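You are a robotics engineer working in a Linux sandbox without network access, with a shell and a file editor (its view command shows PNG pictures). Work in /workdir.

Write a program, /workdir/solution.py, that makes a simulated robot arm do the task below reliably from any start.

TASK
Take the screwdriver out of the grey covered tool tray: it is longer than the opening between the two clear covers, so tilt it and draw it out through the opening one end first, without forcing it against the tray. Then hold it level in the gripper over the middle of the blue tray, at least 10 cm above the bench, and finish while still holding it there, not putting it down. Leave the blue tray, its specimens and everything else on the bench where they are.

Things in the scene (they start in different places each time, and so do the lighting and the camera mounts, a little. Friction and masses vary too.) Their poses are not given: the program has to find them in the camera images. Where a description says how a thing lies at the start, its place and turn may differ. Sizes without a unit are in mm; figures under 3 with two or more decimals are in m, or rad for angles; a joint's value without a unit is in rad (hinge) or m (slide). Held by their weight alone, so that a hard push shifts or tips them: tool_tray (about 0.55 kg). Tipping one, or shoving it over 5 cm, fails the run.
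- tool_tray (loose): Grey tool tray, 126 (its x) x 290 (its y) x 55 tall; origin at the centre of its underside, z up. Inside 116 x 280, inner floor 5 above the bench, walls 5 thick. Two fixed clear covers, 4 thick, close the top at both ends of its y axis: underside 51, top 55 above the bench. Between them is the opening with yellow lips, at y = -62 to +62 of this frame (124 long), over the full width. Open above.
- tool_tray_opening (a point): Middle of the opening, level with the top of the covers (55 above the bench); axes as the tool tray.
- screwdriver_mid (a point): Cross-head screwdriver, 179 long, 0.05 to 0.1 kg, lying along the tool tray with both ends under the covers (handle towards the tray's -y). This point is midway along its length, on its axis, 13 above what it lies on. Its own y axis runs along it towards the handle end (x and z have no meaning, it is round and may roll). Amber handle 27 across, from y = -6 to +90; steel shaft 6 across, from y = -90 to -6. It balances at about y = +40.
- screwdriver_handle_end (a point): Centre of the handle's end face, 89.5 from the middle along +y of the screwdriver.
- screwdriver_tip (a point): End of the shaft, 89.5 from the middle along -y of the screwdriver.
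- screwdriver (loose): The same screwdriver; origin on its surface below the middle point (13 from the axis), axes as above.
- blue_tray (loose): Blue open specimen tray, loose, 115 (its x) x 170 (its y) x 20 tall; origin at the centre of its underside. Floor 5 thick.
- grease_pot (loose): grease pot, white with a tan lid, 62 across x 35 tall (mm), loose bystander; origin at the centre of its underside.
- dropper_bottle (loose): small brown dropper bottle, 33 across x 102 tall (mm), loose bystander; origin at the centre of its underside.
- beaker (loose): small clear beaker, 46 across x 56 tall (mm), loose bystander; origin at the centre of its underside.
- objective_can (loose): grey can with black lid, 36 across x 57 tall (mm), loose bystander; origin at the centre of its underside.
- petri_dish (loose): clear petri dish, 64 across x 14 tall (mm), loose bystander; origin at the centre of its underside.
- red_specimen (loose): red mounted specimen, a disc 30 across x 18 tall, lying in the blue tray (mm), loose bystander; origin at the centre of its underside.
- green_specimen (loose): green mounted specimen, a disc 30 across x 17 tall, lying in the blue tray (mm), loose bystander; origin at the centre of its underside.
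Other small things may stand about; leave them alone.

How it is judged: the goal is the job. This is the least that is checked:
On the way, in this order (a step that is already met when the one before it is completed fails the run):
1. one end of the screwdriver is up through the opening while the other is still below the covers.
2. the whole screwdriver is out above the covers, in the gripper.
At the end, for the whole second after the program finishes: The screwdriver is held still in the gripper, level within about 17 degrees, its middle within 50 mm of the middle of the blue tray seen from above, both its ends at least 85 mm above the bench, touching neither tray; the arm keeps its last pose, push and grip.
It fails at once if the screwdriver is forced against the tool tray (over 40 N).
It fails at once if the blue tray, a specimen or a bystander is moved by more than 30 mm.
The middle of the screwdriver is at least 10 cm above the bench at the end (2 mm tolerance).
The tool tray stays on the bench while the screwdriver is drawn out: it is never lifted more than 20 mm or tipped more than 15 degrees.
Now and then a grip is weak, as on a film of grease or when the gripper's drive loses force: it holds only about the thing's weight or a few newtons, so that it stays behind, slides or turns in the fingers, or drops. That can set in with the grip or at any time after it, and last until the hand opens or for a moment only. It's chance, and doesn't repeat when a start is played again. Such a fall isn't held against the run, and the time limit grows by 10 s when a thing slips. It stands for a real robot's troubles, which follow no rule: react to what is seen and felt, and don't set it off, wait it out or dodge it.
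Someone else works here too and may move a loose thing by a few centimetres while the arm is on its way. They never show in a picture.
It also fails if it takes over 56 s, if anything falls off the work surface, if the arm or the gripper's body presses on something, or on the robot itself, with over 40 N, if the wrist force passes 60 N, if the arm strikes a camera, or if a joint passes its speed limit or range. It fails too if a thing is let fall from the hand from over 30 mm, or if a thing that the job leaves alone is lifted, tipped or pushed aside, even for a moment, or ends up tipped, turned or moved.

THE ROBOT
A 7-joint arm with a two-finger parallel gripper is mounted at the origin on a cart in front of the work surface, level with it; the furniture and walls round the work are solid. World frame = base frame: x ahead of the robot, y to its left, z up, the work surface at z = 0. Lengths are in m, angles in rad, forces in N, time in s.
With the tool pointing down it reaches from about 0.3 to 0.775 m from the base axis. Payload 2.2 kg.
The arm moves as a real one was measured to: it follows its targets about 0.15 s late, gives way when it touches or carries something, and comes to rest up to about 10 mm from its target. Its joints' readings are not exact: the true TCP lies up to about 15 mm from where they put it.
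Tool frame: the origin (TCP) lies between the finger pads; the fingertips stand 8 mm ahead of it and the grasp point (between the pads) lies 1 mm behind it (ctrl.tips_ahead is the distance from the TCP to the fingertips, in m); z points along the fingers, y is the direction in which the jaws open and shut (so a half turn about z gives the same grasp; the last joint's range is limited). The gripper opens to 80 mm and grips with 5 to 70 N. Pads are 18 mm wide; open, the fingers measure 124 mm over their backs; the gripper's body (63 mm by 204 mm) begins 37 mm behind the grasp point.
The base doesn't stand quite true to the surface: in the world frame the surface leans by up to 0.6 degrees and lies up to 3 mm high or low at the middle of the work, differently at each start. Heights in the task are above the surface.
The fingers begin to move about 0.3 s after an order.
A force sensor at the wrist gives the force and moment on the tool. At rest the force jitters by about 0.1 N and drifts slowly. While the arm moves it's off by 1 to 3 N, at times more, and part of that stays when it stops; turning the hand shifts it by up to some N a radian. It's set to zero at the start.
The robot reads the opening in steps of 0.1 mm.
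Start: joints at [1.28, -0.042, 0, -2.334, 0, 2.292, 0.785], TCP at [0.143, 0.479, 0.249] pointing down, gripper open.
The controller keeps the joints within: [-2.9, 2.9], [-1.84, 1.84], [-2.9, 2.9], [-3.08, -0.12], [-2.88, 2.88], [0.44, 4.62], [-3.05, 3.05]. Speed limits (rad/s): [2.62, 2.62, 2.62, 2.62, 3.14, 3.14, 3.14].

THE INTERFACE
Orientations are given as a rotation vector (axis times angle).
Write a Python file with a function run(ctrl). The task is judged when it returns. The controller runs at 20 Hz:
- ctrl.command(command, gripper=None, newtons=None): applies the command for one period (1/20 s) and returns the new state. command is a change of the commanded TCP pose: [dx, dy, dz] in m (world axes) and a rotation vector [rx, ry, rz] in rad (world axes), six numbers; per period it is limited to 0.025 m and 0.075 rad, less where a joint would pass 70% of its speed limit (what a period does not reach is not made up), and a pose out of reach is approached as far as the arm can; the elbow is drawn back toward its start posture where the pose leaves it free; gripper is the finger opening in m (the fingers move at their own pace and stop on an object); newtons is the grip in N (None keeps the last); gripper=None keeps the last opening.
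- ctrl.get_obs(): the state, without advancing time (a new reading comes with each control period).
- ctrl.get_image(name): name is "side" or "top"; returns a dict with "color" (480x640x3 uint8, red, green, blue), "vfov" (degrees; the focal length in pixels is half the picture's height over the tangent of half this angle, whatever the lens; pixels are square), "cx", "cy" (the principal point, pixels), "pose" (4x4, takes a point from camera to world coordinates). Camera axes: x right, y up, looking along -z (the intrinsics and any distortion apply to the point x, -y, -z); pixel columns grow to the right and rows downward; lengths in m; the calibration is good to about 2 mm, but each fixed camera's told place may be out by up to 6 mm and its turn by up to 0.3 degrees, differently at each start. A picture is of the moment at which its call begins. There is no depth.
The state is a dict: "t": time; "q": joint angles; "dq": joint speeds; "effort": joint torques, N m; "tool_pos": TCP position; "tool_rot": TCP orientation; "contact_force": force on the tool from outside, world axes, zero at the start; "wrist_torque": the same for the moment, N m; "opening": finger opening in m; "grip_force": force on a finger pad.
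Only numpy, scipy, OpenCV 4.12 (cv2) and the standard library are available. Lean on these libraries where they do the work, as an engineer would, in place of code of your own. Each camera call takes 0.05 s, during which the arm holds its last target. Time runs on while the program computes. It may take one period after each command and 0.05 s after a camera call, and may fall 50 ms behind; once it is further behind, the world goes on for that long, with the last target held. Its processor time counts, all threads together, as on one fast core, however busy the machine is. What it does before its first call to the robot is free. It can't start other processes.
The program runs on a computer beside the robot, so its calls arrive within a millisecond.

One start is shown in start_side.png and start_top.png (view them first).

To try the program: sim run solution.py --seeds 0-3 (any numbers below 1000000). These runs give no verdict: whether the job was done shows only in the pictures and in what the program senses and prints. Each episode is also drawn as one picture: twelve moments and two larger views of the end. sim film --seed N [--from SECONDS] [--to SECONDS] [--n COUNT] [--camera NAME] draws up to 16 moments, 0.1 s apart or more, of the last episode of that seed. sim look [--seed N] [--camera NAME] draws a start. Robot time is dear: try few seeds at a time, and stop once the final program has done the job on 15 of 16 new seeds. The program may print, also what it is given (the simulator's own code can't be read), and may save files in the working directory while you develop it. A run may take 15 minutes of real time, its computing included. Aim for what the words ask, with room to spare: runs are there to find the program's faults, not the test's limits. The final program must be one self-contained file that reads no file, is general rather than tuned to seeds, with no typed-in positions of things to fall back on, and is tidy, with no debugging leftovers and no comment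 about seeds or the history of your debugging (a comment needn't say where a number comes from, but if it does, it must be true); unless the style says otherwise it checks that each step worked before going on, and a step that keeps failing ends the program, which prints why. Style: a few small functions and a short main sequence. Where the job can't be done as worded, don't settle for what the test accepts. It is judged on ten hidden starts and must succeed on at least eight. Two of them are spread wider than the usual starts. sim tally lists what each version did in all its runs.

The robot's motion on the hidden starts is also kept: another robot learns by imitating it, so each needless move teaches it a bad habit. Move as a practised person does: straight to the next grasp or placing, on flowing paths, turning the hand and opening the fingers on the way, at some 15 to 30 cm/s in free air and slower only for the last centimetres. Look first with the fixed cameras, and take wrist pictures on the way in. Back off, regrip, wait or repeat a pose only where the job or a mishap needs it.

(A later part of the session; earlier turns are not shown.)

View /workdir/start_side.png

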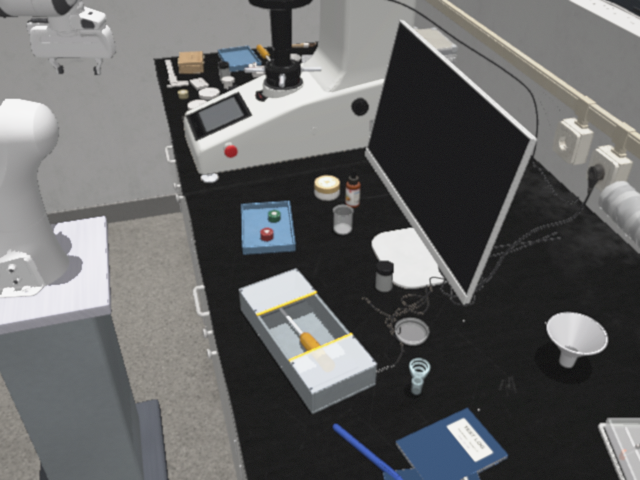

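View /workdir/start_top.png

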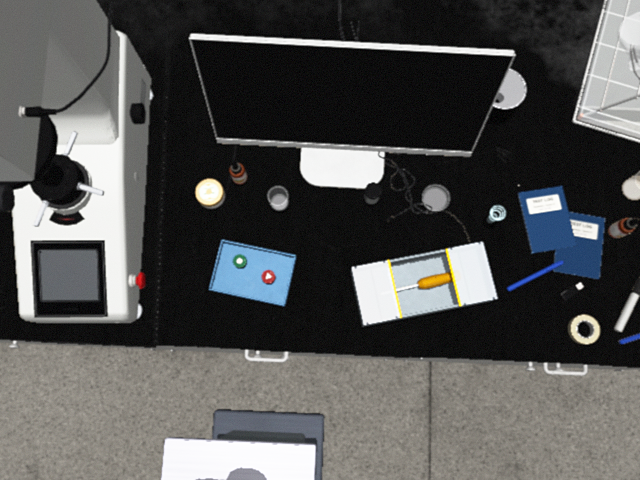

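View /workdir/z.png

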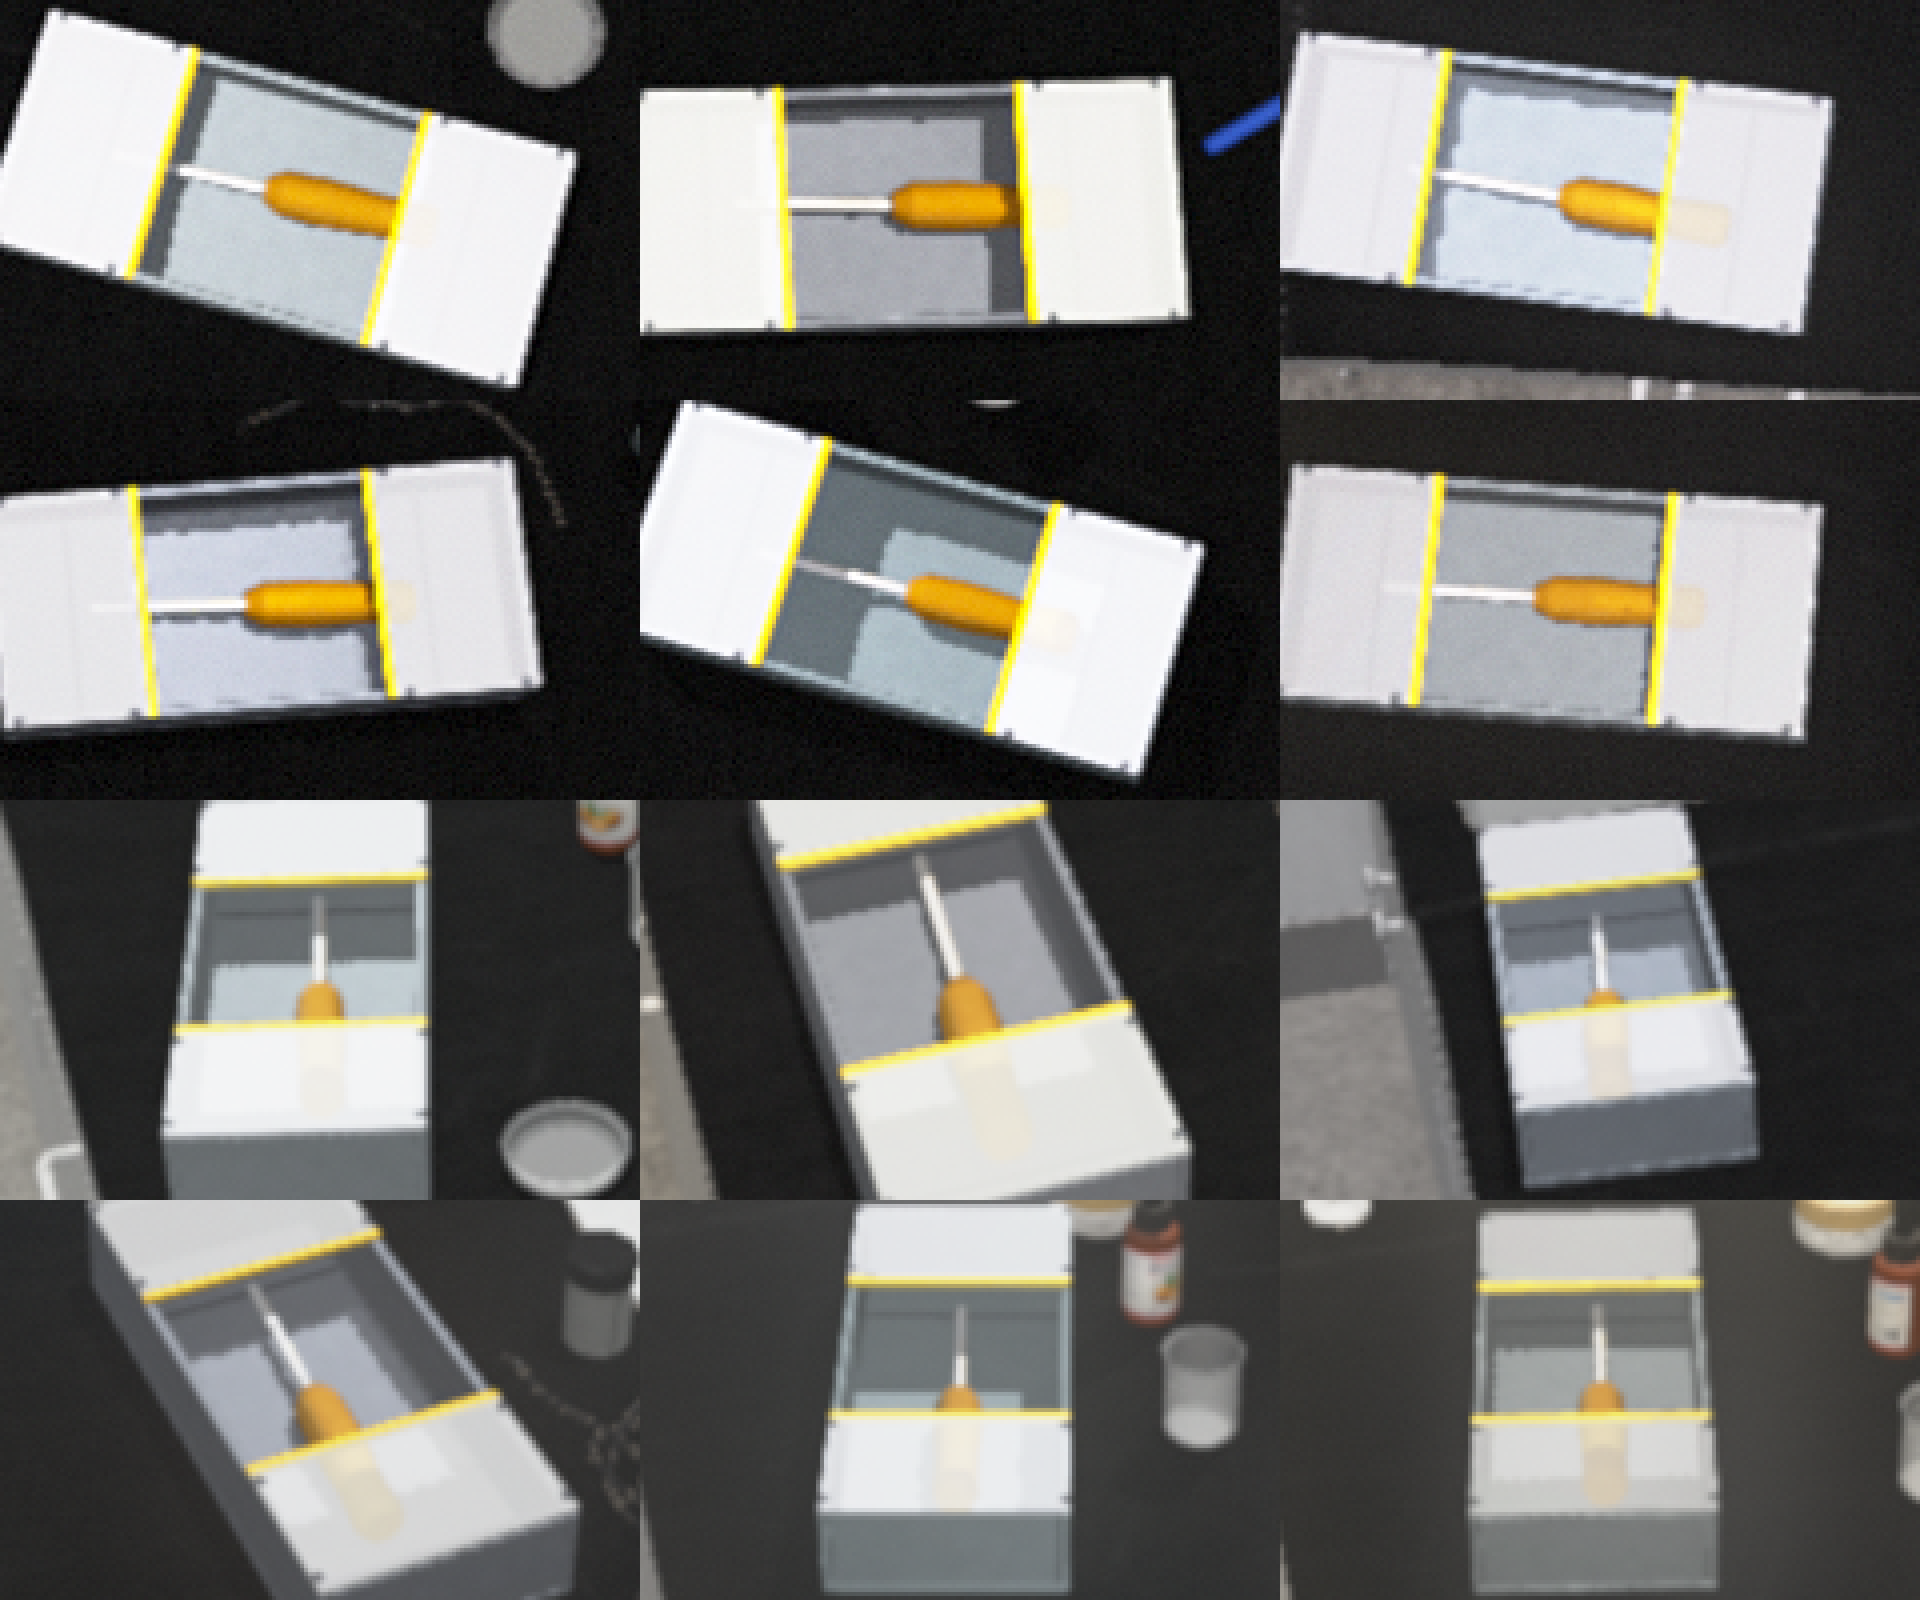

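```bash
cd /workdir; cat > per.py <<'E'
import numpy as np, cv2
def camera_matrix(im):
    f=im['color'].shape[0]/2/np.tan(np.radians(im['vfov'])/2)
    K=np.array([[f,0,im['cx']],[0,f,im['cy']],[0,0,1]])
    return K@np.diag([1,-1,-1.])@np.linalg.inv(im['pose'])[:3]
def project(im,p):
    q=np.c_[np.atleast_2d(p),np.ones(len(np.atleast_2d(p)))]@camera_matrix(im).T
    return q[:,:2]/q[:,2:]
def rectify(im,z,org,size,res=0.001):
    A=np.array([[res,0,org[0]],[0,res,org[1]],[0,0,z],[0,0,1]])
    return cv2.warpPerspective(im['color'],camera_matrix(im)@A,size,flags=cv2.INTER_LINEAR|cv2.WARP_INVERSE_MAP)
E
cat > t1.py <<'E'
import pickle,glob,os
from per import *
np.set_printoptions(precision=1,suppress=True,linewidth=200)
fs=sorted(glob.glob('dev/s*.pkl'),key=os.path.getmtime)
org=np.array([0.25,-0.6])
for f in fs:
    d=pickle.load(open(f,'rb'))
    for n in d:
        r=rectify(d[n],0.055,org,(550,1000))
        h=cv2.cvtColor(r,cv2.COLOR_RGB2HSV)
        m=((h[...,0]>=23)&(h[...,0]<36)&(h[...,1]>90)&(h[...,2]>150)).astype(np.uint8)
        k,l,st,c=cv2.connectedComponentsWithStats(m)
        out=[]
        for i in range(1,k):
            if st[i,4]<150: continue
            p=np.argwhere(l==i)[:,::-1].astype(np.float32)
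            (cx,cy),(a,b),an=cv2.minAreaRect(p)
            out.append(np.r_[cx+org[0]*1e3,cy+org[1]*1e3,max(a,b),min(a,b),(an+45)%90-45,np.median(h[l==i],0)])
        r=rectify(d[n],0.018,org,(550,1000))
        h=cv2.cvtColor(r,cv2.COLOR_RGB2HSV)
        m=((h[...,0]>=12)&(h[...,0]<23)&(h[...,1]>150)&(h[...,2]>80)).astype(np.uint8)
        k,l,st,c=cv2.connectedComponentsWithStats(m)
        i=1+np.argmax(st[1:,4])
        print(f[4:7],n,*out,'| H',c[i]+org*1e3,st[i,2:],np.percentile(h[l==i],[5,50,95],0).ravel())
E
python3 t1.py
```

```text
s0_ top [ 458.4 -165.8  127.9    7.2  -15.5   29.   159.   254. ] [493.2 -43.8 128.6   7.3 -15.1  28.  179.5 251. ] | H [ 475.4 -131.2] [  36   71 1501] [ 18. 181. 174.  20. 240. 224.  22. 250. 240.]
s0_ side [ 462.4 -164.8   29.1    7.1  -16.4   27.   141.   243. ] [486.2 -41.7 127.8  11.1 -16.8  26.  132.  220. ] | H [ 474.8 -102.9] [ 23  31 463] [ 19.  154.  193.1  20.  178.  225.   22.  182.  229. ]
s1_ top [ 444.5 -431.2  127.2    6.5    2.4   28.   185.   253. ] [ 439.  -304.1  126.2    5.     2.5   28.   136.   254. ] | H [ 438.7 -402.9] [  30   72 1424] [ 17.  178.2 148.2  20.  237.  217.   22.  250.  241. ]
s1_ side [ 445.5 -434.6  125.3    6.1    3.2   26.   125.   243. ] [ 440.6 -310.1  125.2    7.6    3.3   25.   154.   234. ] | H [ 439.8 -383.8] [ 25  36 662] [ 19.  163.  178.1  20.  179.  222.   21.  183.  228. ]
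s2_ top [ 460.  -447.   126.     7.     0.5   29.   204.   253. ] [ 458.5 -320.7  127.     6.5    0.5   29.   158.   253. ] | H [ 461.7 -418.9] [  26   69 1584] [ 17.  176.  119.   20.  244.  209.5  22.  255.  240. ]
s2_ side [ 466. -459.  126.    6.    0.   28.  131.  247.] [ 465.5 -333.5  127.     9.     0.    27.   149.   244. ] | H [ 468.9 -410.1] [ 25  34 649] [ 18. 163. 160.  19. 183. 218.  21. 186. 228.]
s3_ top [432.8 -73.9 127.1   6.7 -13.2  28.  159.  253. ] [461.7  50.  127.8   6.5 -12.9  27.  185.  248. ] | H [443.1 -38.1] [  33   65 1362] [ 18.  179.  155.1  20.  247.  223.   22.  255.  239. ]
s3_ side [437.2 -67.6  28.9   6.5 -13.   26.  133.  239. ] [459.4  55.6 127.8   9.4 -12.8  26.  123.  213. ] | H [446.7  -5.5] [ 21  25 328] [ 19.  155.  176.3  20.  180.  221.   22.  185.  225.6]
s4_ top [ 482.6 -144.9  126.8   70.3  -14.    26.   248.   251. ] [504.7 -52.7 127.3   7.2 -13.5  30.  171.  248. ] | H [ 483.6 -136.3] [ 35  71 755] [ 18. 170. 180.  20. 236. 222.  22. 255. 243.]
s4_ side [ 466.3 -172.7  102.8    8.   -13.2   28.   106.   237. ] [507.1 -54.2 127.8   9.6 -14.3  27.  133.  216. ] | H [ 493.3 -115.5] [ 23  33 487] [ 18.  153.  193.3  20.  169.  228.   21.  171.  233. ]
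s5_ top [ 423.2 -314.7  127.1    6.6   -7.3   30.   169.   250. ] [ 430.4 -279.3   54.7   11.9   -8.9   25.   255.   253. ] [ 439.3 -190.   126.     6.3   -6.5   30.   136.   251. ] | H [ 432.9 -281.1] [ 29  72 915] [ 16.  169.7 155.   20.  240.  218.   22.  255.  246. ]
s5_ side [ 422.3 -314.1  127.     7.2   -6.7   29.   111.   240. ] [ 437.6 -188.6  127.     8.5   -6.9   27.   148.   224. ] | H [ 435.2 -257.4] [ 24  34 605] [ 18.  162.  188.2  20.  184.  233.   21.  189.8 239. ]
s6_ top [438.1   6.8 127.5  49.4  -3.8  29.  162.  250. ] [444.9 112.4 128.3   6.5  -4.1  29.  157.  247. ] | H [432.6  21.2] [ 27  54 819] [ 17.  166.9 173.   20.  210.  230.   22.  220.  246. ]
s6_ side [439.5  -1.4  39.1   7.9  -4.8  27.  124.  235. ] [451.8 122.4 126.4  11.4  -3.7  27.  122.  216. ] | H [443.3  59. ] [ 17  11 119] [ 19.  153.  208.9  20.  177.  222.   22.  185.  227. ]
s7_ top [ 431.6 -444.   127.1    6.9   -8.9   30.   200.   252. ] [ 432.8 -408.2   49.     9.   -10.6   23.   252.   247. ] [ 451.3 -318.6  126.9    6.1   -8.6   30.   146.   252. ] | H [ 434.7 -413.6] [  32   70 1105] [ 17. 178. 123.  20. 240. 213.  22. 255. 242.]
s7_ side [ 425.9 -443.   126.4    6.7   -8.5   29.   121.   242. ] [ 445.3 -317.8  126.4    7.9   -8.4   27.   148.   230. ] | H [ 433.7 -390.7] [ 25  32 558] [ 19.  161.  174.8  20.  182.  221.   21.  186.  228. ]
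s8_ top [479.7 -63.4 127.9  58.2   9.2  28.  215.5 253. ] [463.8  36.  127.4   7.    9.5  30.  166.  247. ] | H [476.5 -55.4] [ 28  62 776] [ 16. 171. 182.  20. 240. 229.  22. 255. 248.]
s8_ side [467.2 -98.5  88.3   6.6   9.6  29.  102.  237. ] [530.4 -88.9  35.4   6.    7.6  29.  111.  222. ] [465.4  25.4 126.8  10.3   9.7  28.  125.  219. ] | H [477.4 -39.1] [ 20  20 277] [ 18. 154. 207.  19. 165. 232.  21. 169. 235.]
s9_ top [ 556.8 -372.   125.9    7.7    9.1   29.   190.   248. ] [ 545.4 -337.1   50.5    7.7    5.7   23.   254.   247. ] [ 537.7 -246.3  126.9    6.7    9.2   29.   147.   249. ] | H [ 548.6 -342. ] [  28   73 1251] [ 17.  172.  122.5  20.  244.  211.   22.  255.  243. ]
s9_ side [ 545.3 -371.5  124.9    6.6    8.8   25.   125.   237. ] [ 526.2 -246.2  124.3    8.6    9.3   24.   149.   228. ] | H [ 536.3 -319.5] [ 26  38 643] [ 18. 153. 150.  19. 169. 217.  21. 173. 226.]
s10 top [ 492.8 -105.4  127.3    7.1  -15.1   29.   175.   254. ] [525.3  16.  127.6   7.6 -14.5  28.  183.  251. ] | H [503.7 -72.4] [  34   63 1336] [ 18. 177. 128.  20. 241. 228.  22. 253. 238.]
s10 side [ 501.6 -101.6  127.1    6.3  -14.4   27.   105.   236. ] [533.2  17.8 126.6  10.5 -14.7  26.  117.  217. ] | H [519.2 -44.2] [ 19  19 217] [ 18. 153. 204.  19. 159. 216.  22. 163. 226.]
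s11 top [509.6 -67.9 127.9   7.1 -11.5  29.  176.  252. ] [535.2  57.2 127.9   6.9 -11.4  29.  166.  252. ] | H [523.2 -30.4] [  32   69 1478] [ 17. 172. 173.  19. 215. 221.  21. 222. 242.]
s11 side [508.5 -55.7 127.9   8.2 -12.5  26.  109.  237. ] [533.1  68.9 128.3  13.7 -12.5  26.  122.  231. ] | H [527.1   7.7] [ 20  25 338] [ 18. 153. 194.  18. 163. 213.  21. 165. 223.]
```

```bash
cd /workdir; cat > t2.py <<'E'
import pickle
from per import *
np.set_printoptions(precision=3,suppress=True)
d=pickle.load(open('dev/s0_882.pkl','rb'))
Pt,Ps=camera_matrix(d['top']),camera_matrix(d['side'])
for n,a,b in [('mon bot R',(472,158),(471,296)),('mon bot L',(216,155),(361,150)),('mon top R',(516,56),(535,126)),('mon top L',(188,51),(394,16)),('red btn',(145,299),(224,151)),('screen fr',(108,338),(196,138)),('screen br',(107,262),(250,113)),('turret',(62,205),(275,68)),('bottle',(249,203),(333,176))]:
    X=cv2.triangulatePoints(Pt,Ps,np.array(a,float)[:,None],np.array(b,float)[:,None]);print(n,(X[:3]/X[3]).ravel())
E
python3 t2.py
cat > probe2.py <<'E'
import numpy as np, cv2, pickle, os, sys
from scipy.spatial.transform import Rotation as R
exec(open('/workdir/per.py').read())
def run(ctrl):
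    log=[];pics=[]
    def snap():
        o=ctrl.get_obs(); d={n:ctrl.get_image(n) for n in('side','top')}; d['obs']=o; pics.append(d); return d
    d=snap()
    org=np.array([0.25,-0.6])
    h=cv2.cvtColor(rectify(d['top'],0.055,org,(550,1000)),cv2.COLOR_RGB2HSV)
    m=((h[...,0]>=27)&(h[...,0]<36)&(h[...,1]>90)&(h[...,2]>150)).astype(np.uint8)
    k,l,st,c=cv2.connectedComponentsWithStats(m)
    i=np.argsort(-st[1:,4])[:2]+1; a,b=sorted(c[i]/1e3+org,key=lambda p:p[1])
    ctr=(a+b)/2; u=(b-a)/np.linalg.norm(b-a); u=np.r_[u,0]
    Rg=R.from_matrix(np.c_[u,np.cross([0,0,-1],u),[0,0,-1]])
    o=ctrl.get_obs(); S=dict(p=o['tool_pos'].copy(),r=R.from_rotvec(o['tool_rot']))
    def step(p,r,g=None):
        o=ctrl.command(np.r_[p-S['p'],(r*S['r'].inv()).as_rotvec()],g); S['p']=p;S['r']=r
        log.append(np.r_[o['t'],p,o['tool_pos'],(R.from_rotvec(o['tool_rot'])*r.inv()).as_rotvec(),o['contact_force'],o['wrist_torque'],o['opening'],o['grip_force']]); return o
    def move(p,r,T,via=None,g=None,snaps=()):
        p0,r0=S['p'],S['r']; via=(p0+p)/2 if via is None else via; dr=(r*r0.inv()).as_rotvec(); n=int(T*20)
        for k in range(1,n+1):
            t=k/n; s=t*t*(3-2*t)
            step((1-s)**2*p0+2*s*(1-s)*via+s*s*p,R.from_rotvec(dr*s)*r0,g)
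            if k in snaps: snap()
    G=np.r_[ctr,0]-0.028*u
    move(G+[0,0,.13],Rg,3.5,np.array([.42,.25,.25]),0.05)
    for k in range(10): step(S['p'],S['r'])
    snap()
    move(G+[0,0,.09],Rg,0.8)
    for k in range(20): step(S['p'],S['r'])
    snap()
    pickle.dump((pics,np.array(log)),open('/workdir/dev/h_%d.pk'%int(ctr[1]*1000),'wb'))
    np.set_printoptions(precision=4,suppress=True,linewidth=200)
    for r in log[::5]: print(np.r_[r[0],r[1:4],(r[4:7]-r[1:4]),r[7:13],r[16]])
E
sim run probe2.py --seeds 0-2 | cut -c1-170 | head -60; ls dev/h_*
```

```text
mon bot R [ 0.766 -0.465  0.115]
mon bot L [0.773 0.077 0.118]
mon top R [ 0.827 -0.466  0.427]
mon top L [0.839 0.073 0.425]
red btn [0.47  0.215 0.1  ]
screen fr [0.403 0.281 0.112]
screen br [0.546 0.277 0.158]
turret [0.635 0.34  0.239]
bottle [0.675 0.006 0.105]
seed 0: ran (7.4 s)
  peaks (forces smoothed over 0.04 s; joint_speed as a share of its limit): {'wrist_N': 0.66, 'joint_speed': 0.24}
  printed:
    [ 0.15    0.1435  0.4779  0.2486 -0.0003  0.0003  0.      0.     -0.     -0.      0.003   0.0863 -0.0544  0.0805]
    [ 0.4     0.1545  0.4686  0.2486 -0.0099  0.0086 -0.0005 -0.0011  0.0005 -0.0039 -1.1604  0.387   0.5639  0.0805]
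    [ 0.65    0.1788  0.4473  0.2482 -0.0151  0.0187 -0.0043 -0.0102  0.0048 -0.0183 -0.6866  1.6314 -0.0649  0.0598]
    [ 0.9     0.2126  0.4149  0.2468 -0.0182  0.0257 -0.0039 -0.0149  0.0117 -0.0246 -1.0161 -0.3831 -0.4678  0.0501]
    [ 1.15    0.252   0.3725  0.2435 -0.0204  0.0295 -0.0018 -0.0204  0.018  -0.0283  0.5949  0.4719 -0.0409  0.05  ]
    [ 1.4     0.2933  0.3212  0.2377 -0.0207  0.0329  0.0001 -0.0249  0.0235 -0.0306 -0.0111  2.105  -0.6934  0.05  ]
    [ 1.65    0.3333  0.2626  0.2289 -0.0193  0.0358  0.0018 -0.0228  0.0259 -0.0324  0.3423  1.1959  1.5471  0.05  ]
    [ 1.9     0.3695  0.1985  0.2171 -0.0173  0.0377  0.0038 -0.0185  0.0272 -0.0335  0.8295 -0.103   0.0098  0.05  ]
    [ 2.15    0.4003  0.1316  0.2026 -0.0167  0.038   0.0081 -0.0081  0.0258 -0.0339 -0.6643  1.0787 -0.7899  0.05  ]
    [ 2.4     0.4248  0.0647  0.1863 -0.0169  0.0373  0.0134  0.0048  0.019  -0.0324  0.4203 -0.2361 -0.7466  0.05  ]
    [ 2.65    0.4429  0.0016  0.1695 -0.017   0.0342  0.0127 -0.0035  0.0099 -0.023   0.4987 -0.1665  0.1451  0.05  ]
    [ 2.9     0.4553 -0.0538  0.1536 -0.0144  0.031   0.0133 -0.0014  0.0074 -0.0199  0.6686 -0.9749  0.554   0.05  ]
    [ 3.15    0.4629 -0.0972  0.1406 -0.0118  0.024   0.0114 -0.0016  0.0084 -0.0182  0.5119  0.0757 -0.5343  0.05  ]
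    [ 3.4     0.4668 -0.1243  0.1323 -0.0093  0.0139  0.008  -0.004   0.0111 -0.0152 -0.4901 -0.9146  0.433   0.05  ]
    [ 3.65    0.4677 -0.1315  0.13   -0.0064  0.0031  0.0029 -0.0049  0.0149 -0.0109 -0.3394 -0.4693 -0.6673  0.05  ]
    [ 3.9     0.4677 -0.1315  0.13   -0.0045  0.003   0.0014 -0.0004  0.015  -0.0081  0.1084 -0.0944 -0.4808  0.05  ]
    [ 4.25    0.4677 -0.1315  0.1296 -0.0038  0.0034  0.0009  0.0068  0.0131 -0.0099  0.0306  0.1098  0.0788  0.05  ]
    [ 4.5     0.4677 -0.1315  0.1173 -0.0036  0.0039  0.0117  0.0095  0.0123 -0.0099  0.1179  0.2249  0.2561  0.05  ]
    [ 4.75    0.4677 -0.1315  0.0993 -0.0045  0.0031  0.0149  0.002   0.0177 -0.0083 -0.4104 -0.8333  0.7242  0.05  ]
    [ 5.      0.4677 -0.1315  0.09   -0.0056  0.0029  0.0054 -0.0053  0.0209 -0.0065  0.4416 -0.2907 -0.3105  0.05  ]
    [ 5.25    0.4677 -0.1315  0.09   -0.0047  0.0028  0.001  -0.0034  0.0174 -0.0076 -0.1825 -0.5782  0.2551  0.05  ]
    [ 5.5     0.4677 -0.1315  0.09   -0.0039  0.003   0.001   0.0017  0.0153 -0.0095 -0.3059 -0.0737 -0.0767  0.05  ]
    [ 5.75    0.4677 -0.1315  0.09   -0.0037  0.0034  0.0006  0.0063  0.0137 -0.0108  0.068  -0.1032  0.0091  0.05  ]
    [ 6.      0.4677 -0.1315  0.09   -0.0034  0.0037  0.0003  0.0104  0.0122 -0.012   0.3196  0.1986  0.2484  0.05  ]
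seed 1: ran (7.4 s)
  peaks (forces smoothed over 0.04 s; joint_speed as a share of its limit): {'wrist_N': 0.91, 'joint_speed': 0.52}
  printed:
    [ 0.15    0.1435  0.4779  0.2486 -0.0003  0.0003  0.      0.     -0.     -0.0002  0.0527  0.0032 -0.001   0.0805]
    [ 0.4     0.1545  0.4685  0.2486 -0.0099  0.0087 -0.0005 -0.0011  0.0004 -0.0098 -0.3948  0.1627  0.6066  0.0805]
    [ 0.65    0.1788  0.446   0.2482 -0.015   0.0197 -0.0043 -0.0105  0.0048 -0.0285 -0.1524  0.6309 -1.2592  0.0598]
    [ 0.9     0.2125  0.4099  0.2468 -0.0179  0.0285 -0.0041 -0.0158  0.0122 -0.0396 -0.2581  0.8992 -0.0577  0.0501]
    [ 1.15    0.2516  0.3594  0.2435 -0.0196  0.0354 -0.0021 -0.0228  0.0186 -0.0472 -1.6954 -0.4566 -1.659   0.05  ]
    [ 1.4     0.2925  0.294   0.2377 -0.0191  0.0423 -0.0004 -0.0294  0.0254 -0.0531  1.1908  1.2776 -0.6325  0.05  ]
    [ 1.65    0.3319  0.2144  0.2289 -0.0171  0.0488  0.0014 -0.0285  0.0296 -0.0578 -1.0344  2.8655 -0.5877  0.05  ]
    [ 1.9     0.3672  0.1223  0.217  -0.0151  0.0537  0.0038 -0.0229  0.0321 -0.0611  0.5509  1.3259  1.9256  0.05  ]
    [ 2.15    0.3969  0.0212  0.2026 -0.0149  0.0573  0.0079 -0.0095  0.029  -0.0626  0.9654  2.6539 -0.8512  0.05  ]
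    [ 2.4     0.4202 -0.0839  0.1863 -0.0197  0.0606  0.014   0.0152  0.0099 -0.0591  0.7041 -1.3686  2.2083  0.05  ]
    [ 2.65    0.4371 -0.1865  0.1695 -0.0204  0.061   0.0179  0.0181 -0.0066 -0.0518  0.8957  0.6259  1.4279  0.05  ]
    [ 2.9     0.4484 -0.279   0.1536 -0.0172  0.0557  0.0213  0.0108 -0.0177 -0.0481 -0.661   0.332   0.4346  0.05  ]
    [ 3.15    0.455  -0.3528  0.1406 -0.0122  0.0422  0.0175 -0.0305 -0.0197 -0.0359  0.7692 -0.1701  1.1322  0.05  ]
    [ 3.4     0.4583 -0.3995  0.1323 -0.0097  0.0253  0.0083 -0.0396 -0.0031 -0.0246  0.8365 -1.3124 -0.1989  0.05  ]
    [ 3.65    0.4591 -0.412   0.13   -0.0055  0.0046  0.002  -0.0297 -0.0012 -0.0174  0.3165 -0.6328 -1.3081  0.05  ]
    [ 3.9     0.4591 -0.412   0.13    0.0002  0.0027 -0.0011 -0.0139 -0.0123 -0.014  -0.2489  0.4301 -0.1098  0.05  ]
    [ 4.25    0.4591 -0.412   0.1296  0.001   0.0013 -0.0037 -0.0077 -0.0095  0.0042  0.2079 -0.1536 -0.3017  0.05  ]
    [ 4.5     0.4591 -0.412   0.1173  0.0012  0.0022  0.006  -0.0021 -0.0072  0.0067  0.321   0.4672  0.525   0.05  ]
    [ 4.75    0.4591 -0.412   0.0993 -0.0013  0.0054  0.0136  0.0168  0.001   0.0064  0.6165  0.3961  0.643   0.05  ]
    [ 5.      0.4591 -0.412   0.09   -0.0029  0.0064  0.0046  0.0205  0.0063  0.0064 -0.3186 -0.3371  0.135   0.05  ]
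    [ 5.25    0.4591 -0.412   0.09   -0.0023  0.0058 -0.0001  0.0178  0.0054  0.0066  0.1055  0.4437 -0.2703  0.05  ]
    [ 5.5     0.4591 -0.412   0.09   -0.0019  0.0051 -0.0008  0.017   0.006   0.0065  0.182   0.0376  0.1364  0.05  ]
    [ 5.75    0.4591 -0.412   0.09   -0.0015  0.0047 -0.0015  0.0167  0.0067  0.0064  0.1602  0.5844 -0.0428  0.05  ]
    [ 6.      0.4591 -0.412   0.09   -0.0012  0.0044 -0.0021  0.0166  0.0072  0.0064 -0.3273 -0.0606  0.2224  0.05  ]
seed 2: ran (7.4 s)
  peaks (forces smoothed over 0.04 s; joint_speed as a share of its limit): {'wrist_N': 0.66, 'joint_speed': 0.19}
  printed:
    [ 0.15    0.1435  0.4779  0.2486 -0.0003  0.0003 -0.     -0.     -0.     -0.     -0.0683  0.0174  0.001   0.0805]
    [ 0.4     0.1545  0.4687  0.2486 -0.0099  0.0086 -0.0005 -0.0011  0.0005 -0.0051 -0.9035  0.3126 -0.4556  0.0805]
    [ 0.65    0.1787  0.4477  0.2482 -0.015   0.0184 -0.0042 -0.0102  0.0047 -0.0204 -1.0719  1.3559  0.0065  0.0598]
dev/h_-104.pk
dev/h_-11.pk
dev/h_-383.pk
```

```bash
cd /workdir; cat > t3.py <<'E'
import pickle,glob
from per import *
from scipy.spatial.transform import Rotation as R
rows=[]
for f in sorted(glob.glob('dev/h_*.pk')):
    pics,log=pickle.load(open(f,'rb')); r=[]
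    for d,n in ((pics[1],'side'),(pics[2],'side'),(pics[2],'top')):
        o=d['obs'];Rm=R.from_rotvec(o['tool_rot']).as_matrix()
        u,v=project(d[n],o['tool_pos'])[0].astype(int)
        c=cv2.resize(d[n]['color'][v-80:v+50,u-65:u+65,::-1],None,fx=5,fy=5,interpolation=cv2.INTER_CUBIC)
        for p in ([0,0,0],[0,.025,.008],[0,-.025,.008],[0,.102,-.038],[0,-.102,-.038]):
            q=(project(d[n],o['tool_pos']+Rm@p)[0]-[u-65,v-80]+.5)*5
            cv2.circle(c,tuple(q.astype(int)),3,(0,0,255),-1)
        r.append(c)
    rows.append(np.hstack(r))
cv2.imwrite('z.png',np.vstack(rows))
E
python3 t3.py; ls pics
```

View /workdir/z.png

```text
film_15_0.png
film_15_1.png
film_15_2.png
```

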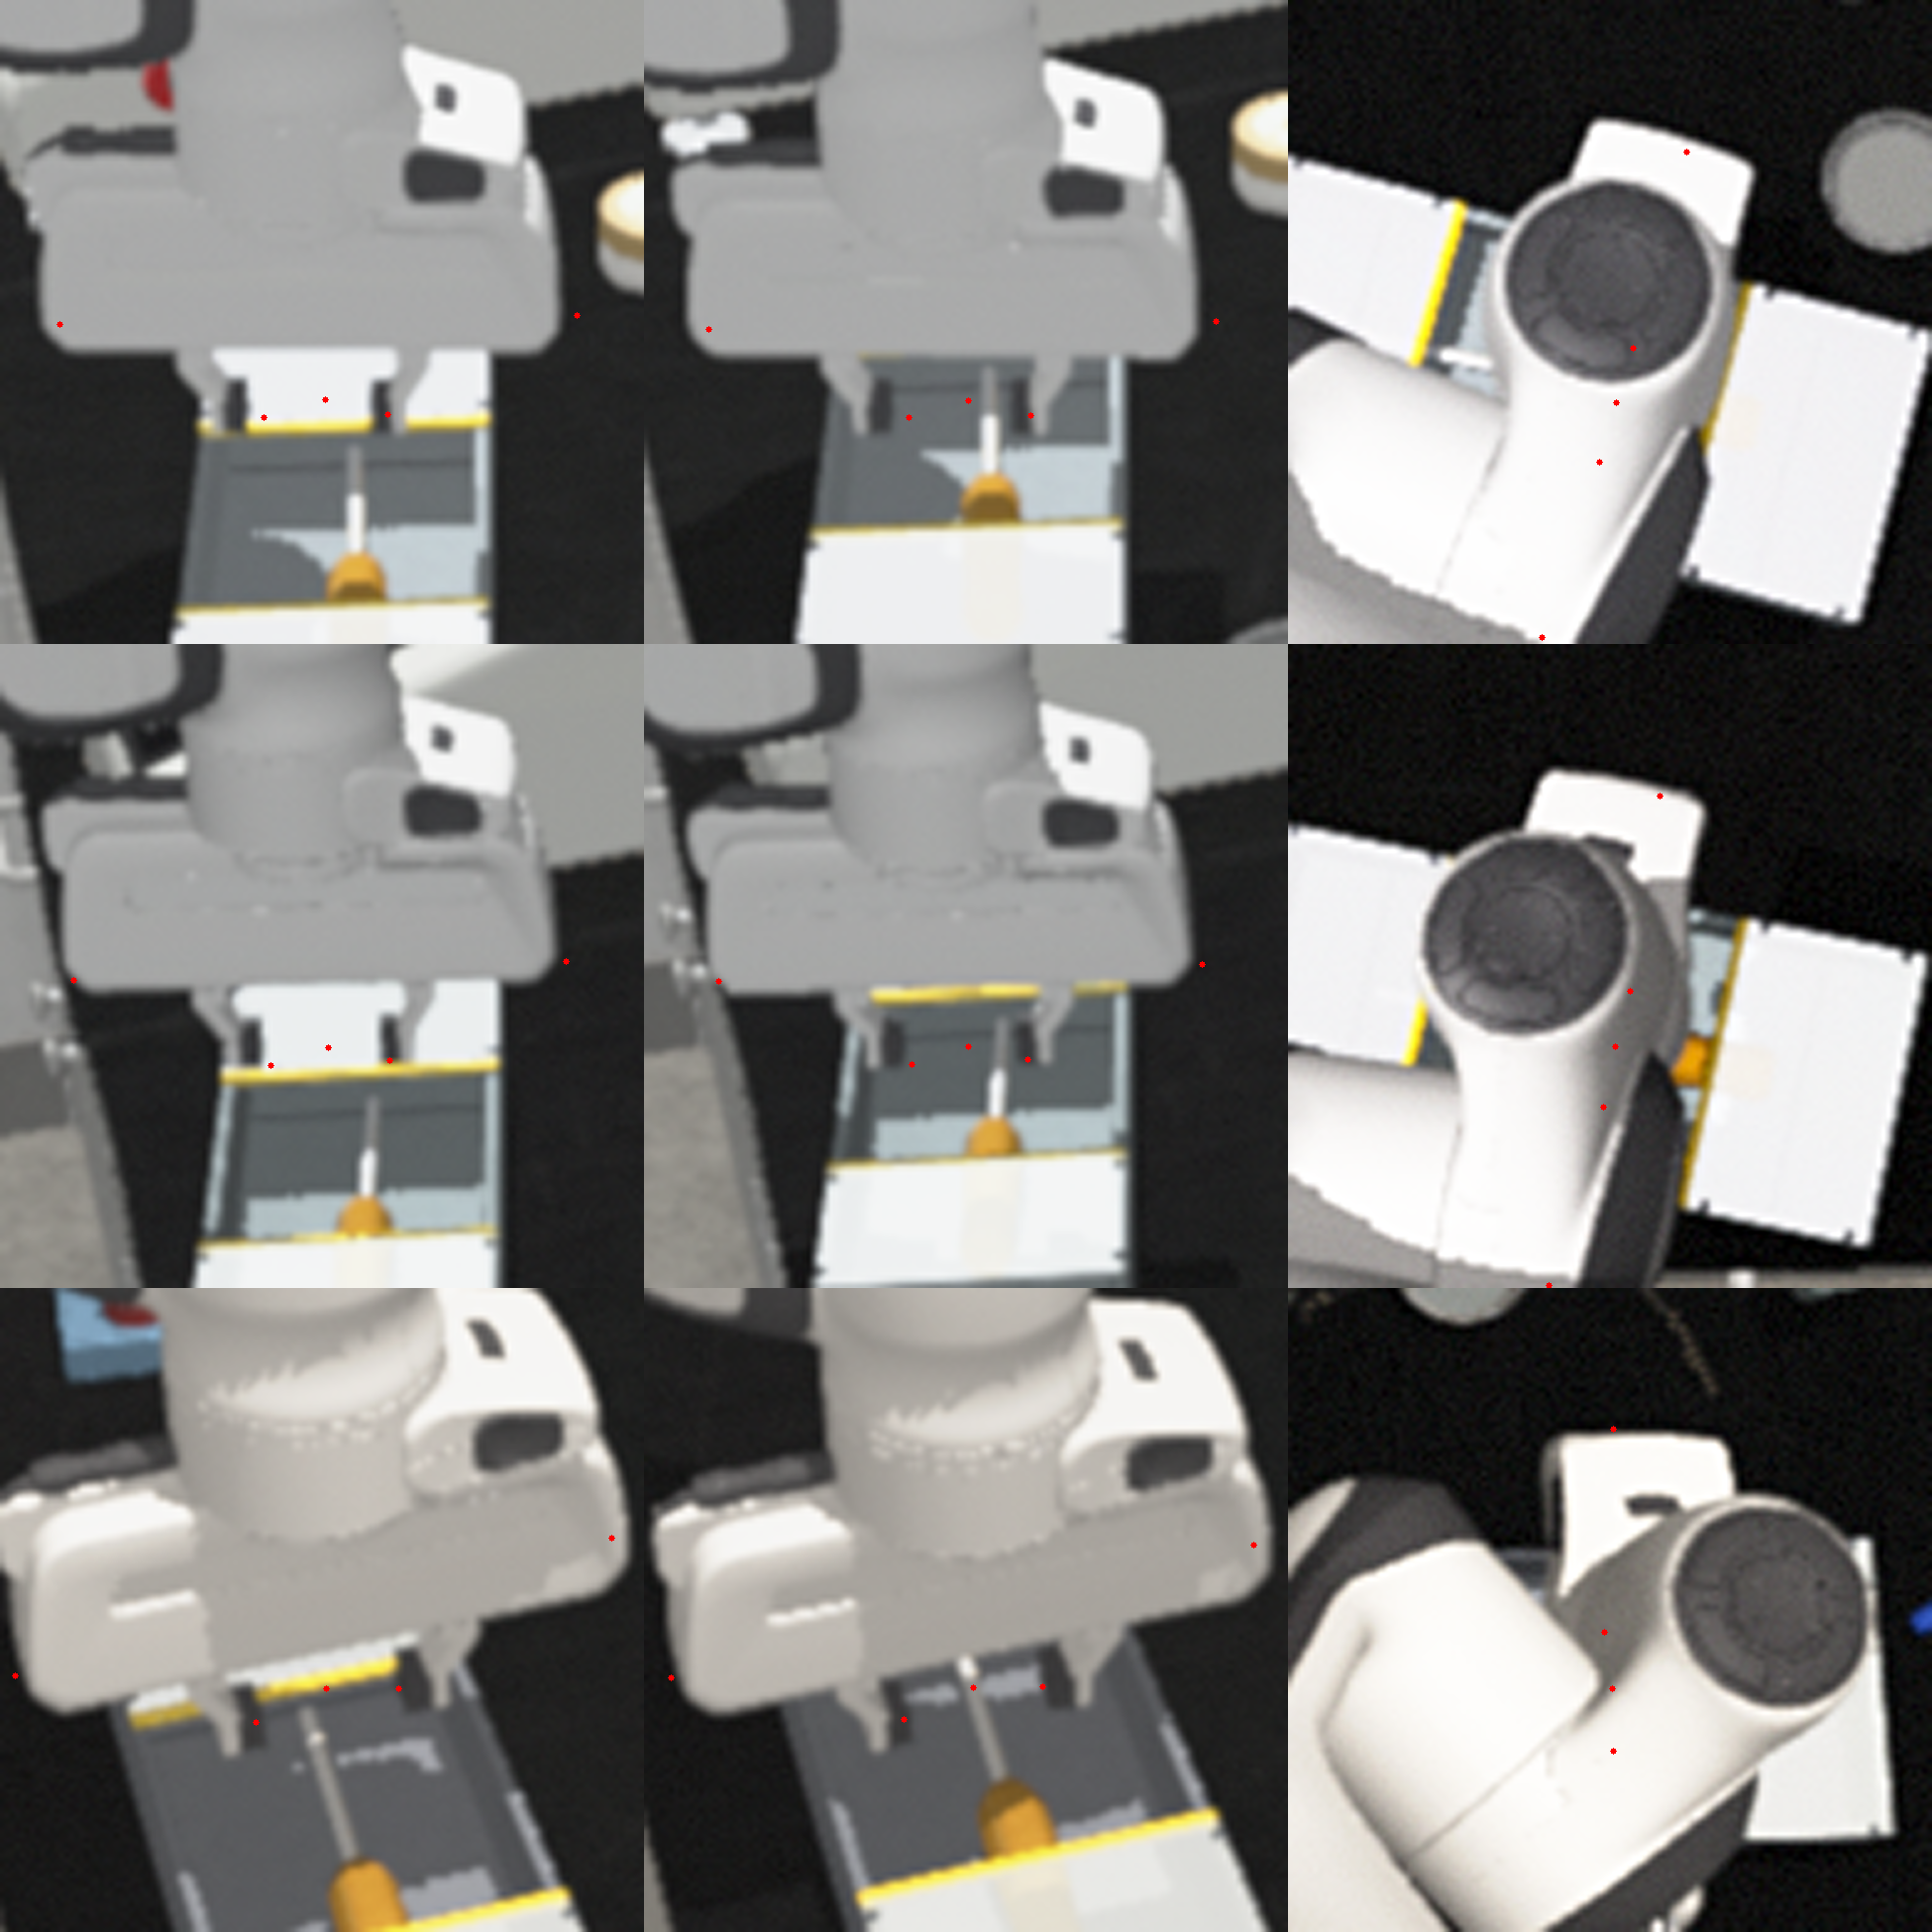

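```bash
cd /workdir; cat > vis.py <<'E'
import itertools

import cv2
import numpy as np
from scipy.interpolate import PchipInterpolator
from scipy.optimize import least_squares
from scipy.spatial.transform import RigidTransform, Rotation

cv2.setNumThreads(1)

# Tool tray
TRAY_HALF = np.array([0.145, 0.063])
COVER_TOP = 0.055
LIP = 0.062
LYING = 0.018
# Screwdriver
HALF_LENGTH = 0.0895
HANDLE_PROFILE = [(0.006, 0.008), (-0.006, 0.013), (-0.03, 0.0135), (-0.087, 0.0115), (-0.0895, 0.009)]
HANDLE = np.array([(x, r * np.cos(a), r * np.sin(a))
                   for x, r in HANDLE_PROFILE for a in np.arange(12) * np.pi / 6])
REACH = np.array([[0.25, -0.70], [0.80, 0.30]])


class Mishap(Exception):
    """A step did not work."""


def frame(position, yaw=0.0, pitch=0.0):
    """Frame whose x axis has this heading and dips by `pitch`."""
    return RigidTransform.from_components(position, Rotation.from_euler("ZY", [yaw, pitch]))


def angles(pose):
    """Heading and dip of a frame's x axis."""
    x, y, z = pose.rotation.apply([1, 0, 0])
    return np.arctan2(y, x), -np.arcsin(z)


def box(*ranges):
    return np.array(list(itertools.product(*ranges)), float)


class View:
    """One picture and its projection; `shift` corrects the camera's told place."""

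    def __init__(self, image, shift=0.0):
        self.rgb = image["color"]
        self.hsv = cv2.cvtColor(self.rgb, cv2.COLOR_RGB2HSV)
        pose = np.array(image["pose"])
        pose[:3, 3] += shift
        f = self.rgb.shape[0] / 2 / np.tan(np.radians(image["vfov"]) / 2)
        lens = np.array([[f, 0, -image["cx"]], [0, -f, -image["cy"]], [0, 0, -1]])
        self.matrix = lens @ np.linalg.inv(pose)[:3]
        self.eye = pose[:3, 3]

    def project(self, points):
        p = points @ self.matrix[:, :3].T + self.matrix[:, 3]
        return p[..., :2] / p[..., 2:]

    def on_plane(self, pixels, z):
        rays = np.c_[pixels, np.ones(len(pixels))] @ np.linalg.inv(self.matrix[:, :3]).T
        return self.eye + rays * (z - self.eye[2]) / rays[:, 2:]

    def plan(self, mask, z, cell):
        """The mask as a map of the reachable bench at height z."""
        grid = np.array([[cell, 0, REACH[0, 0]], [0, cell, REACH[0, 1]], [0, 0, z], [0, 0, 1]])
        size = tuple(np.round((REACH[1] - REACH[0]) / cell).astype(int))
        return cv2.warpPerspective(mask, self.matrix @ grid, size, flags=cv2.INTER_LINEAR | cv2.WARP_INVERSE_MAP)

    def outline(self, *solids):
        """Mask of the pixels covered by convex solids, each given by its corners."""
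        mask = np.zeros(self.rgb.shape[:2], np.uint8)
        for corners in solids:
            hull = cv2.convexHull(np.round(self.project(corners) * 16).astype(np.int32))
            cv2.fillConvexPoly(mask, hull, 255, shift=4)
        return mask

    def amber(self):
        warm = cv2.inRange(self.hsv, (13, 125, 50), (27, 255, 255))
        return cv2.morphologyEx(warm, cv2.MORPH_OPEN, cv2.getStructuringElement(cv2.MORPH_ELLIPSE, (5, 5)))

    def yellow(self):
        return cv2.inRange(self.hsv, (22, 75, 90), (35, 255, 255)) & ~self.amber()


def find_tool_tray(view, near=None):
    """Frame of the tool tray (x along its length) from its yellow lips, or None."""
    cell, mask = 0.004, view.yellow()
    plan = cv2.GaussianBlur(view.plan(mask, COVER_TOP, cell).astype(np.float32), None, 1.2)
    cells = np.stack(np.meshgrid(*map(np.arange, plan.shape[::-1])), -1) * cell + REACH[0]
    allowed = 1 if near is None else np.linalg.norm(cells - near.translation[:2], axis=-1) < 0.06
    yaws = np.radians(np.arange(0, 180, 4)) if near is None else angles(near)[0] + np.radians(np.arange(-20, 21, 4))
    best = (0, None)
    for yaw in yaws:
        lips = frame([0, 0, 0], yaw).apply(box((-LIP, LIP), np.linspace(-LIP, LIP, 21), (0,)))
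        kernel = np.zeros((49, 49), np.float32)
        kernel[tuple(np.round(lips[:, 1::-1] / cell + 24).astype(int).T)] = 1
        _, score, _, (i, j) = cv2.minMaxLoc((cv2.filter2D(plan, -1, kernel, borderType=cv2.BORDER_CONSTANT) * allowed))
        if score > best[0]:
            best = (score, frame([*cells[j, i], 0], yaw))
    if best[1] is None:
        return None
    points = best[1].inv().apply(view.on_plane(np.argwhere(mask)[:, ::-1], COVER_TOP))
    fits = []
    for side in (-1, 1):
        lip = points[(abs(points[:, 0] - side * LIP) < 0.014) & (abs(points[:, 1]) < 0.075)]
        if len(lip) < 40 or abs(np.ptp(lip[:, 1]) - 0.125) > 0.007:
            continue
        slope, x = np.polyfit(lip[:, 1], lip[:, 0], 1)
        y = (lip[:, 1].min() + lip[:, 1].max()) / 2
        fits.append([x + slope * y - side * (LIP + 0.001), y + side * LIP * slope, -slope])
    if not fits:
        return None
    x, y, yaw = np.mean(fits, axis=0)
    return best[1] * frame([x, y, 0], yaw)


def find_pads(view, hand, opening):
    """Pixel offset of the two dark finger pads from where `hand` puts them, and its score."""
    pads = [hand.apply(box((-0.009, 0.009), side * (opening / 2 + np.array([0, 0.006])), (-0.009, 0.009))) for side in (-1, 1)]
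    model = view.outline(*pads)
    x, y, w, h = cv2.boundingRect(model)
    pad, r = 3, 14
    grey = np.log(view.hsv[y - pad - r:y + h + pad + r, x - pad - r:x + w + pad + r, 2].astype(np.float32) + 10)
    dark = cv2.morphologyEx(grey, cv2.MORPH_BLACKHAT, np.ones((1, 9), np.uint8))
    score = cv2.matchTemplate(np.minimum(dark,0.5), model[y - pad:y + h + pad, x - pad:x + w + pad].astype(np.float32), cv2.TM_CCOEFF_NORMED)
    fine = cv2.resize(score, None, fx=5, fy=5, interpolation=cv2.INTER_CUBIC)
    _, peak, _, place = cv2.minMaxLoc(fine)
    return (np.array(place) - 2) / 5 - r, peak
E
cat > t4.py <<'E'
import pickle,glob,os,time
from vis import *
np.set_printoptions(precision=1,suppress=True,linewidth=200)
def s(T): return None if T is None else np.r_[T.translation[:2]*1e3,np.degrees(angles(T)[0])]
for f in sorted(glob.glob('dev/s*.pkl'),key=os.path.getmtime):
    d=pickle.load(open(f,'rb'));t=time.time()
    a=find_tool_tray(View(d['top']));t1=time.time();b=find_tool_tray(View(d['side']),a);t2=time.time()
    v=View(d['top']);m=cv2.inRange(v.hsv,(95,60,60),(115,255,255));m[:,500:]=0
    v2=View(d['side']);m2=cv2.inRange(v2.hsv,(95,60,60),(115,255,255));m2[:150]=0;m2[400:]=0
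    m3=cv2.inRange(v.hsv,(95,60,60),(115,255,255));m3[:,:510]=0
    print(f,s(a),s(b),'%.3f %.3f'%(t1-t,t2-t1),np.percentile(v.hsv[m>0],[10,50,90],0).T.ravel().astype(int),np.percentile(v2.hsv[m2>0],[10,50,90],0).T.ravel().astype(int),np.median(v.hsv[m3>0],0))
for f in sorted(glob.glob('dev/h_*.pk')):
    pics,log=pickle.load(open(f,'rb'))
    a=find_tool_tray(View(pics[0]['top']));print(s(a))
    for d in pics:
        o=d['obs'];v=View(d['side'])
        H=RigidTransform.from_components(o['tool_pos'],Rotation.from_rotvec(o['tool_rot']))
        print('   ',s(find_tool_tray(v,a)),find_pads(v,H,o['opening']) if o['t']>1 else '')
E
python3 t4.py
```

```text
dev/s0_882.pkl [ 476.2 -105.2   74.3] [ 469.6 -102.7   73.9] 0.126 0.031 [103 104 105 104 109 116 136 208 213] [103 104 104  86  90  92 110 206 213] [107. 163. 118.]
dev/s1_914.pkl [ 442.  -367.8   92.6] [ 444.  -372.7   93.3] 0.109 0.032 [102 103 105  99 105 117 174 232 236] [103 104 105  81  87  90  98 182 212] [108. 166. 125.]
dev/s2_915.pkl [ 459.7 -383.8   90.5] [ 466.  -396.5   89.9] 0.110 0.031 [101 102 103  95 100 107 141 203 207] [102 103 103  77  81  83 116 173 197] [107. 161. 113.]
dev/s3_913.pkl [447.  -12.1  76.9] [445.   -6.   77.3] 0.109 0.030 [103 103 104 104 109 116 119 201 206] [103 104 104  87  90  93 108 196 217] [107. 166. 114.]
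dev/s4_917.pkl [ 490.2 -114.6   76.3] [ 492.  -115.5   75.8] 0.109 0.030 [100 101 104  91  96 117 161 241 243] [103 103 104  83  87  90 104 209 214] [107. 172. 146.]
dev/s5_945.pkl [ 431.  -252.3   82.9] [ 429.3 -252.    83.3] 0.109 0.031 [100 101 104  85  90 110 153 238 241] [103 103 104  75  80  83  95 179 216] [108. 168. 143.]
dev/s6_948.pkl [440.6  48.7  86.2] [447.8  60.1  85.8] 0.109 0.031 [101 102 105  94 101 121 153 241 244] [104 105 105  93  96  98 104 211 215] [108. 164. 141.]
dev/s7_951.pkl [ 441.  -380.9   81.3] [ 435.9 -381.1   81.5] 0.107 0.031 [101 101 104  94 100 118 166 239 241] [103 104 104  86  93  95  89 205 214] [108. 170. 136.]
dev/s8_954.pkl [473.7 -26.7  99.2] [475.7 -35.8  99.1] 0.110 0.032 [ 99 101 103  79  84 101 163 235 238] [102 102 103  72  76  78 110 201 207] [108. 165. 135.]
dev/s9_977.pkl [ 547.1 -309.    98.7] [ 536.  -309.1   98.8] 0.108 0.031 [101 102 104  97 102 117 143 233 236] [103 104 104  77  87  90  94 163 204] [107. 170. 128.]
dev/s10_982.pkl [509.  -44.9  75.1] [516.5 -42.1  75.7] 0.108 0.030 [103 104 105 106 111 120 125 211 216] [104 104 105  81  87  89 115 184 193] [108. 168. 121.]
dev/s11_980.pkl [522.4  -5.2  78.5] [521.    6.5  77.5] 0.108 0.031 [103 104 105  99 104 115 124 217 222] [102 103 103  77  80  82 123 178 185] [107. 166. 121.]
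[ 476.2 -105.1   74.3]
    [ 469.6 -102.8   73.9] 
    [ 469.2 -102.7   73.6] (array([-3.6,  1.4]), 0.7313700318336487)
    [ 469.9 -102.9   73.6] (array([-3.6,  1.2]), 0.8379530906677246)
[447.1 -12.1  76.9]
    [445.   -6.   77.3] 
    [444.4  -5.8  77. ] (array([-1.6, -0.4]), 0.6755309104919434)
    None (array([-1.8, -0.6]), 0.7949607372283936)
[ 459.7 -383.8   90.5]
    [ 466.1 -396.5   89.9] 
    [ 466.5 -396.3   90.1] (array([1.4, 2.6]), 0.7755506038665771)
    [ 467.2 -396.    89.7] (array([0.8, 1.4]), 0.796073317527771)
```

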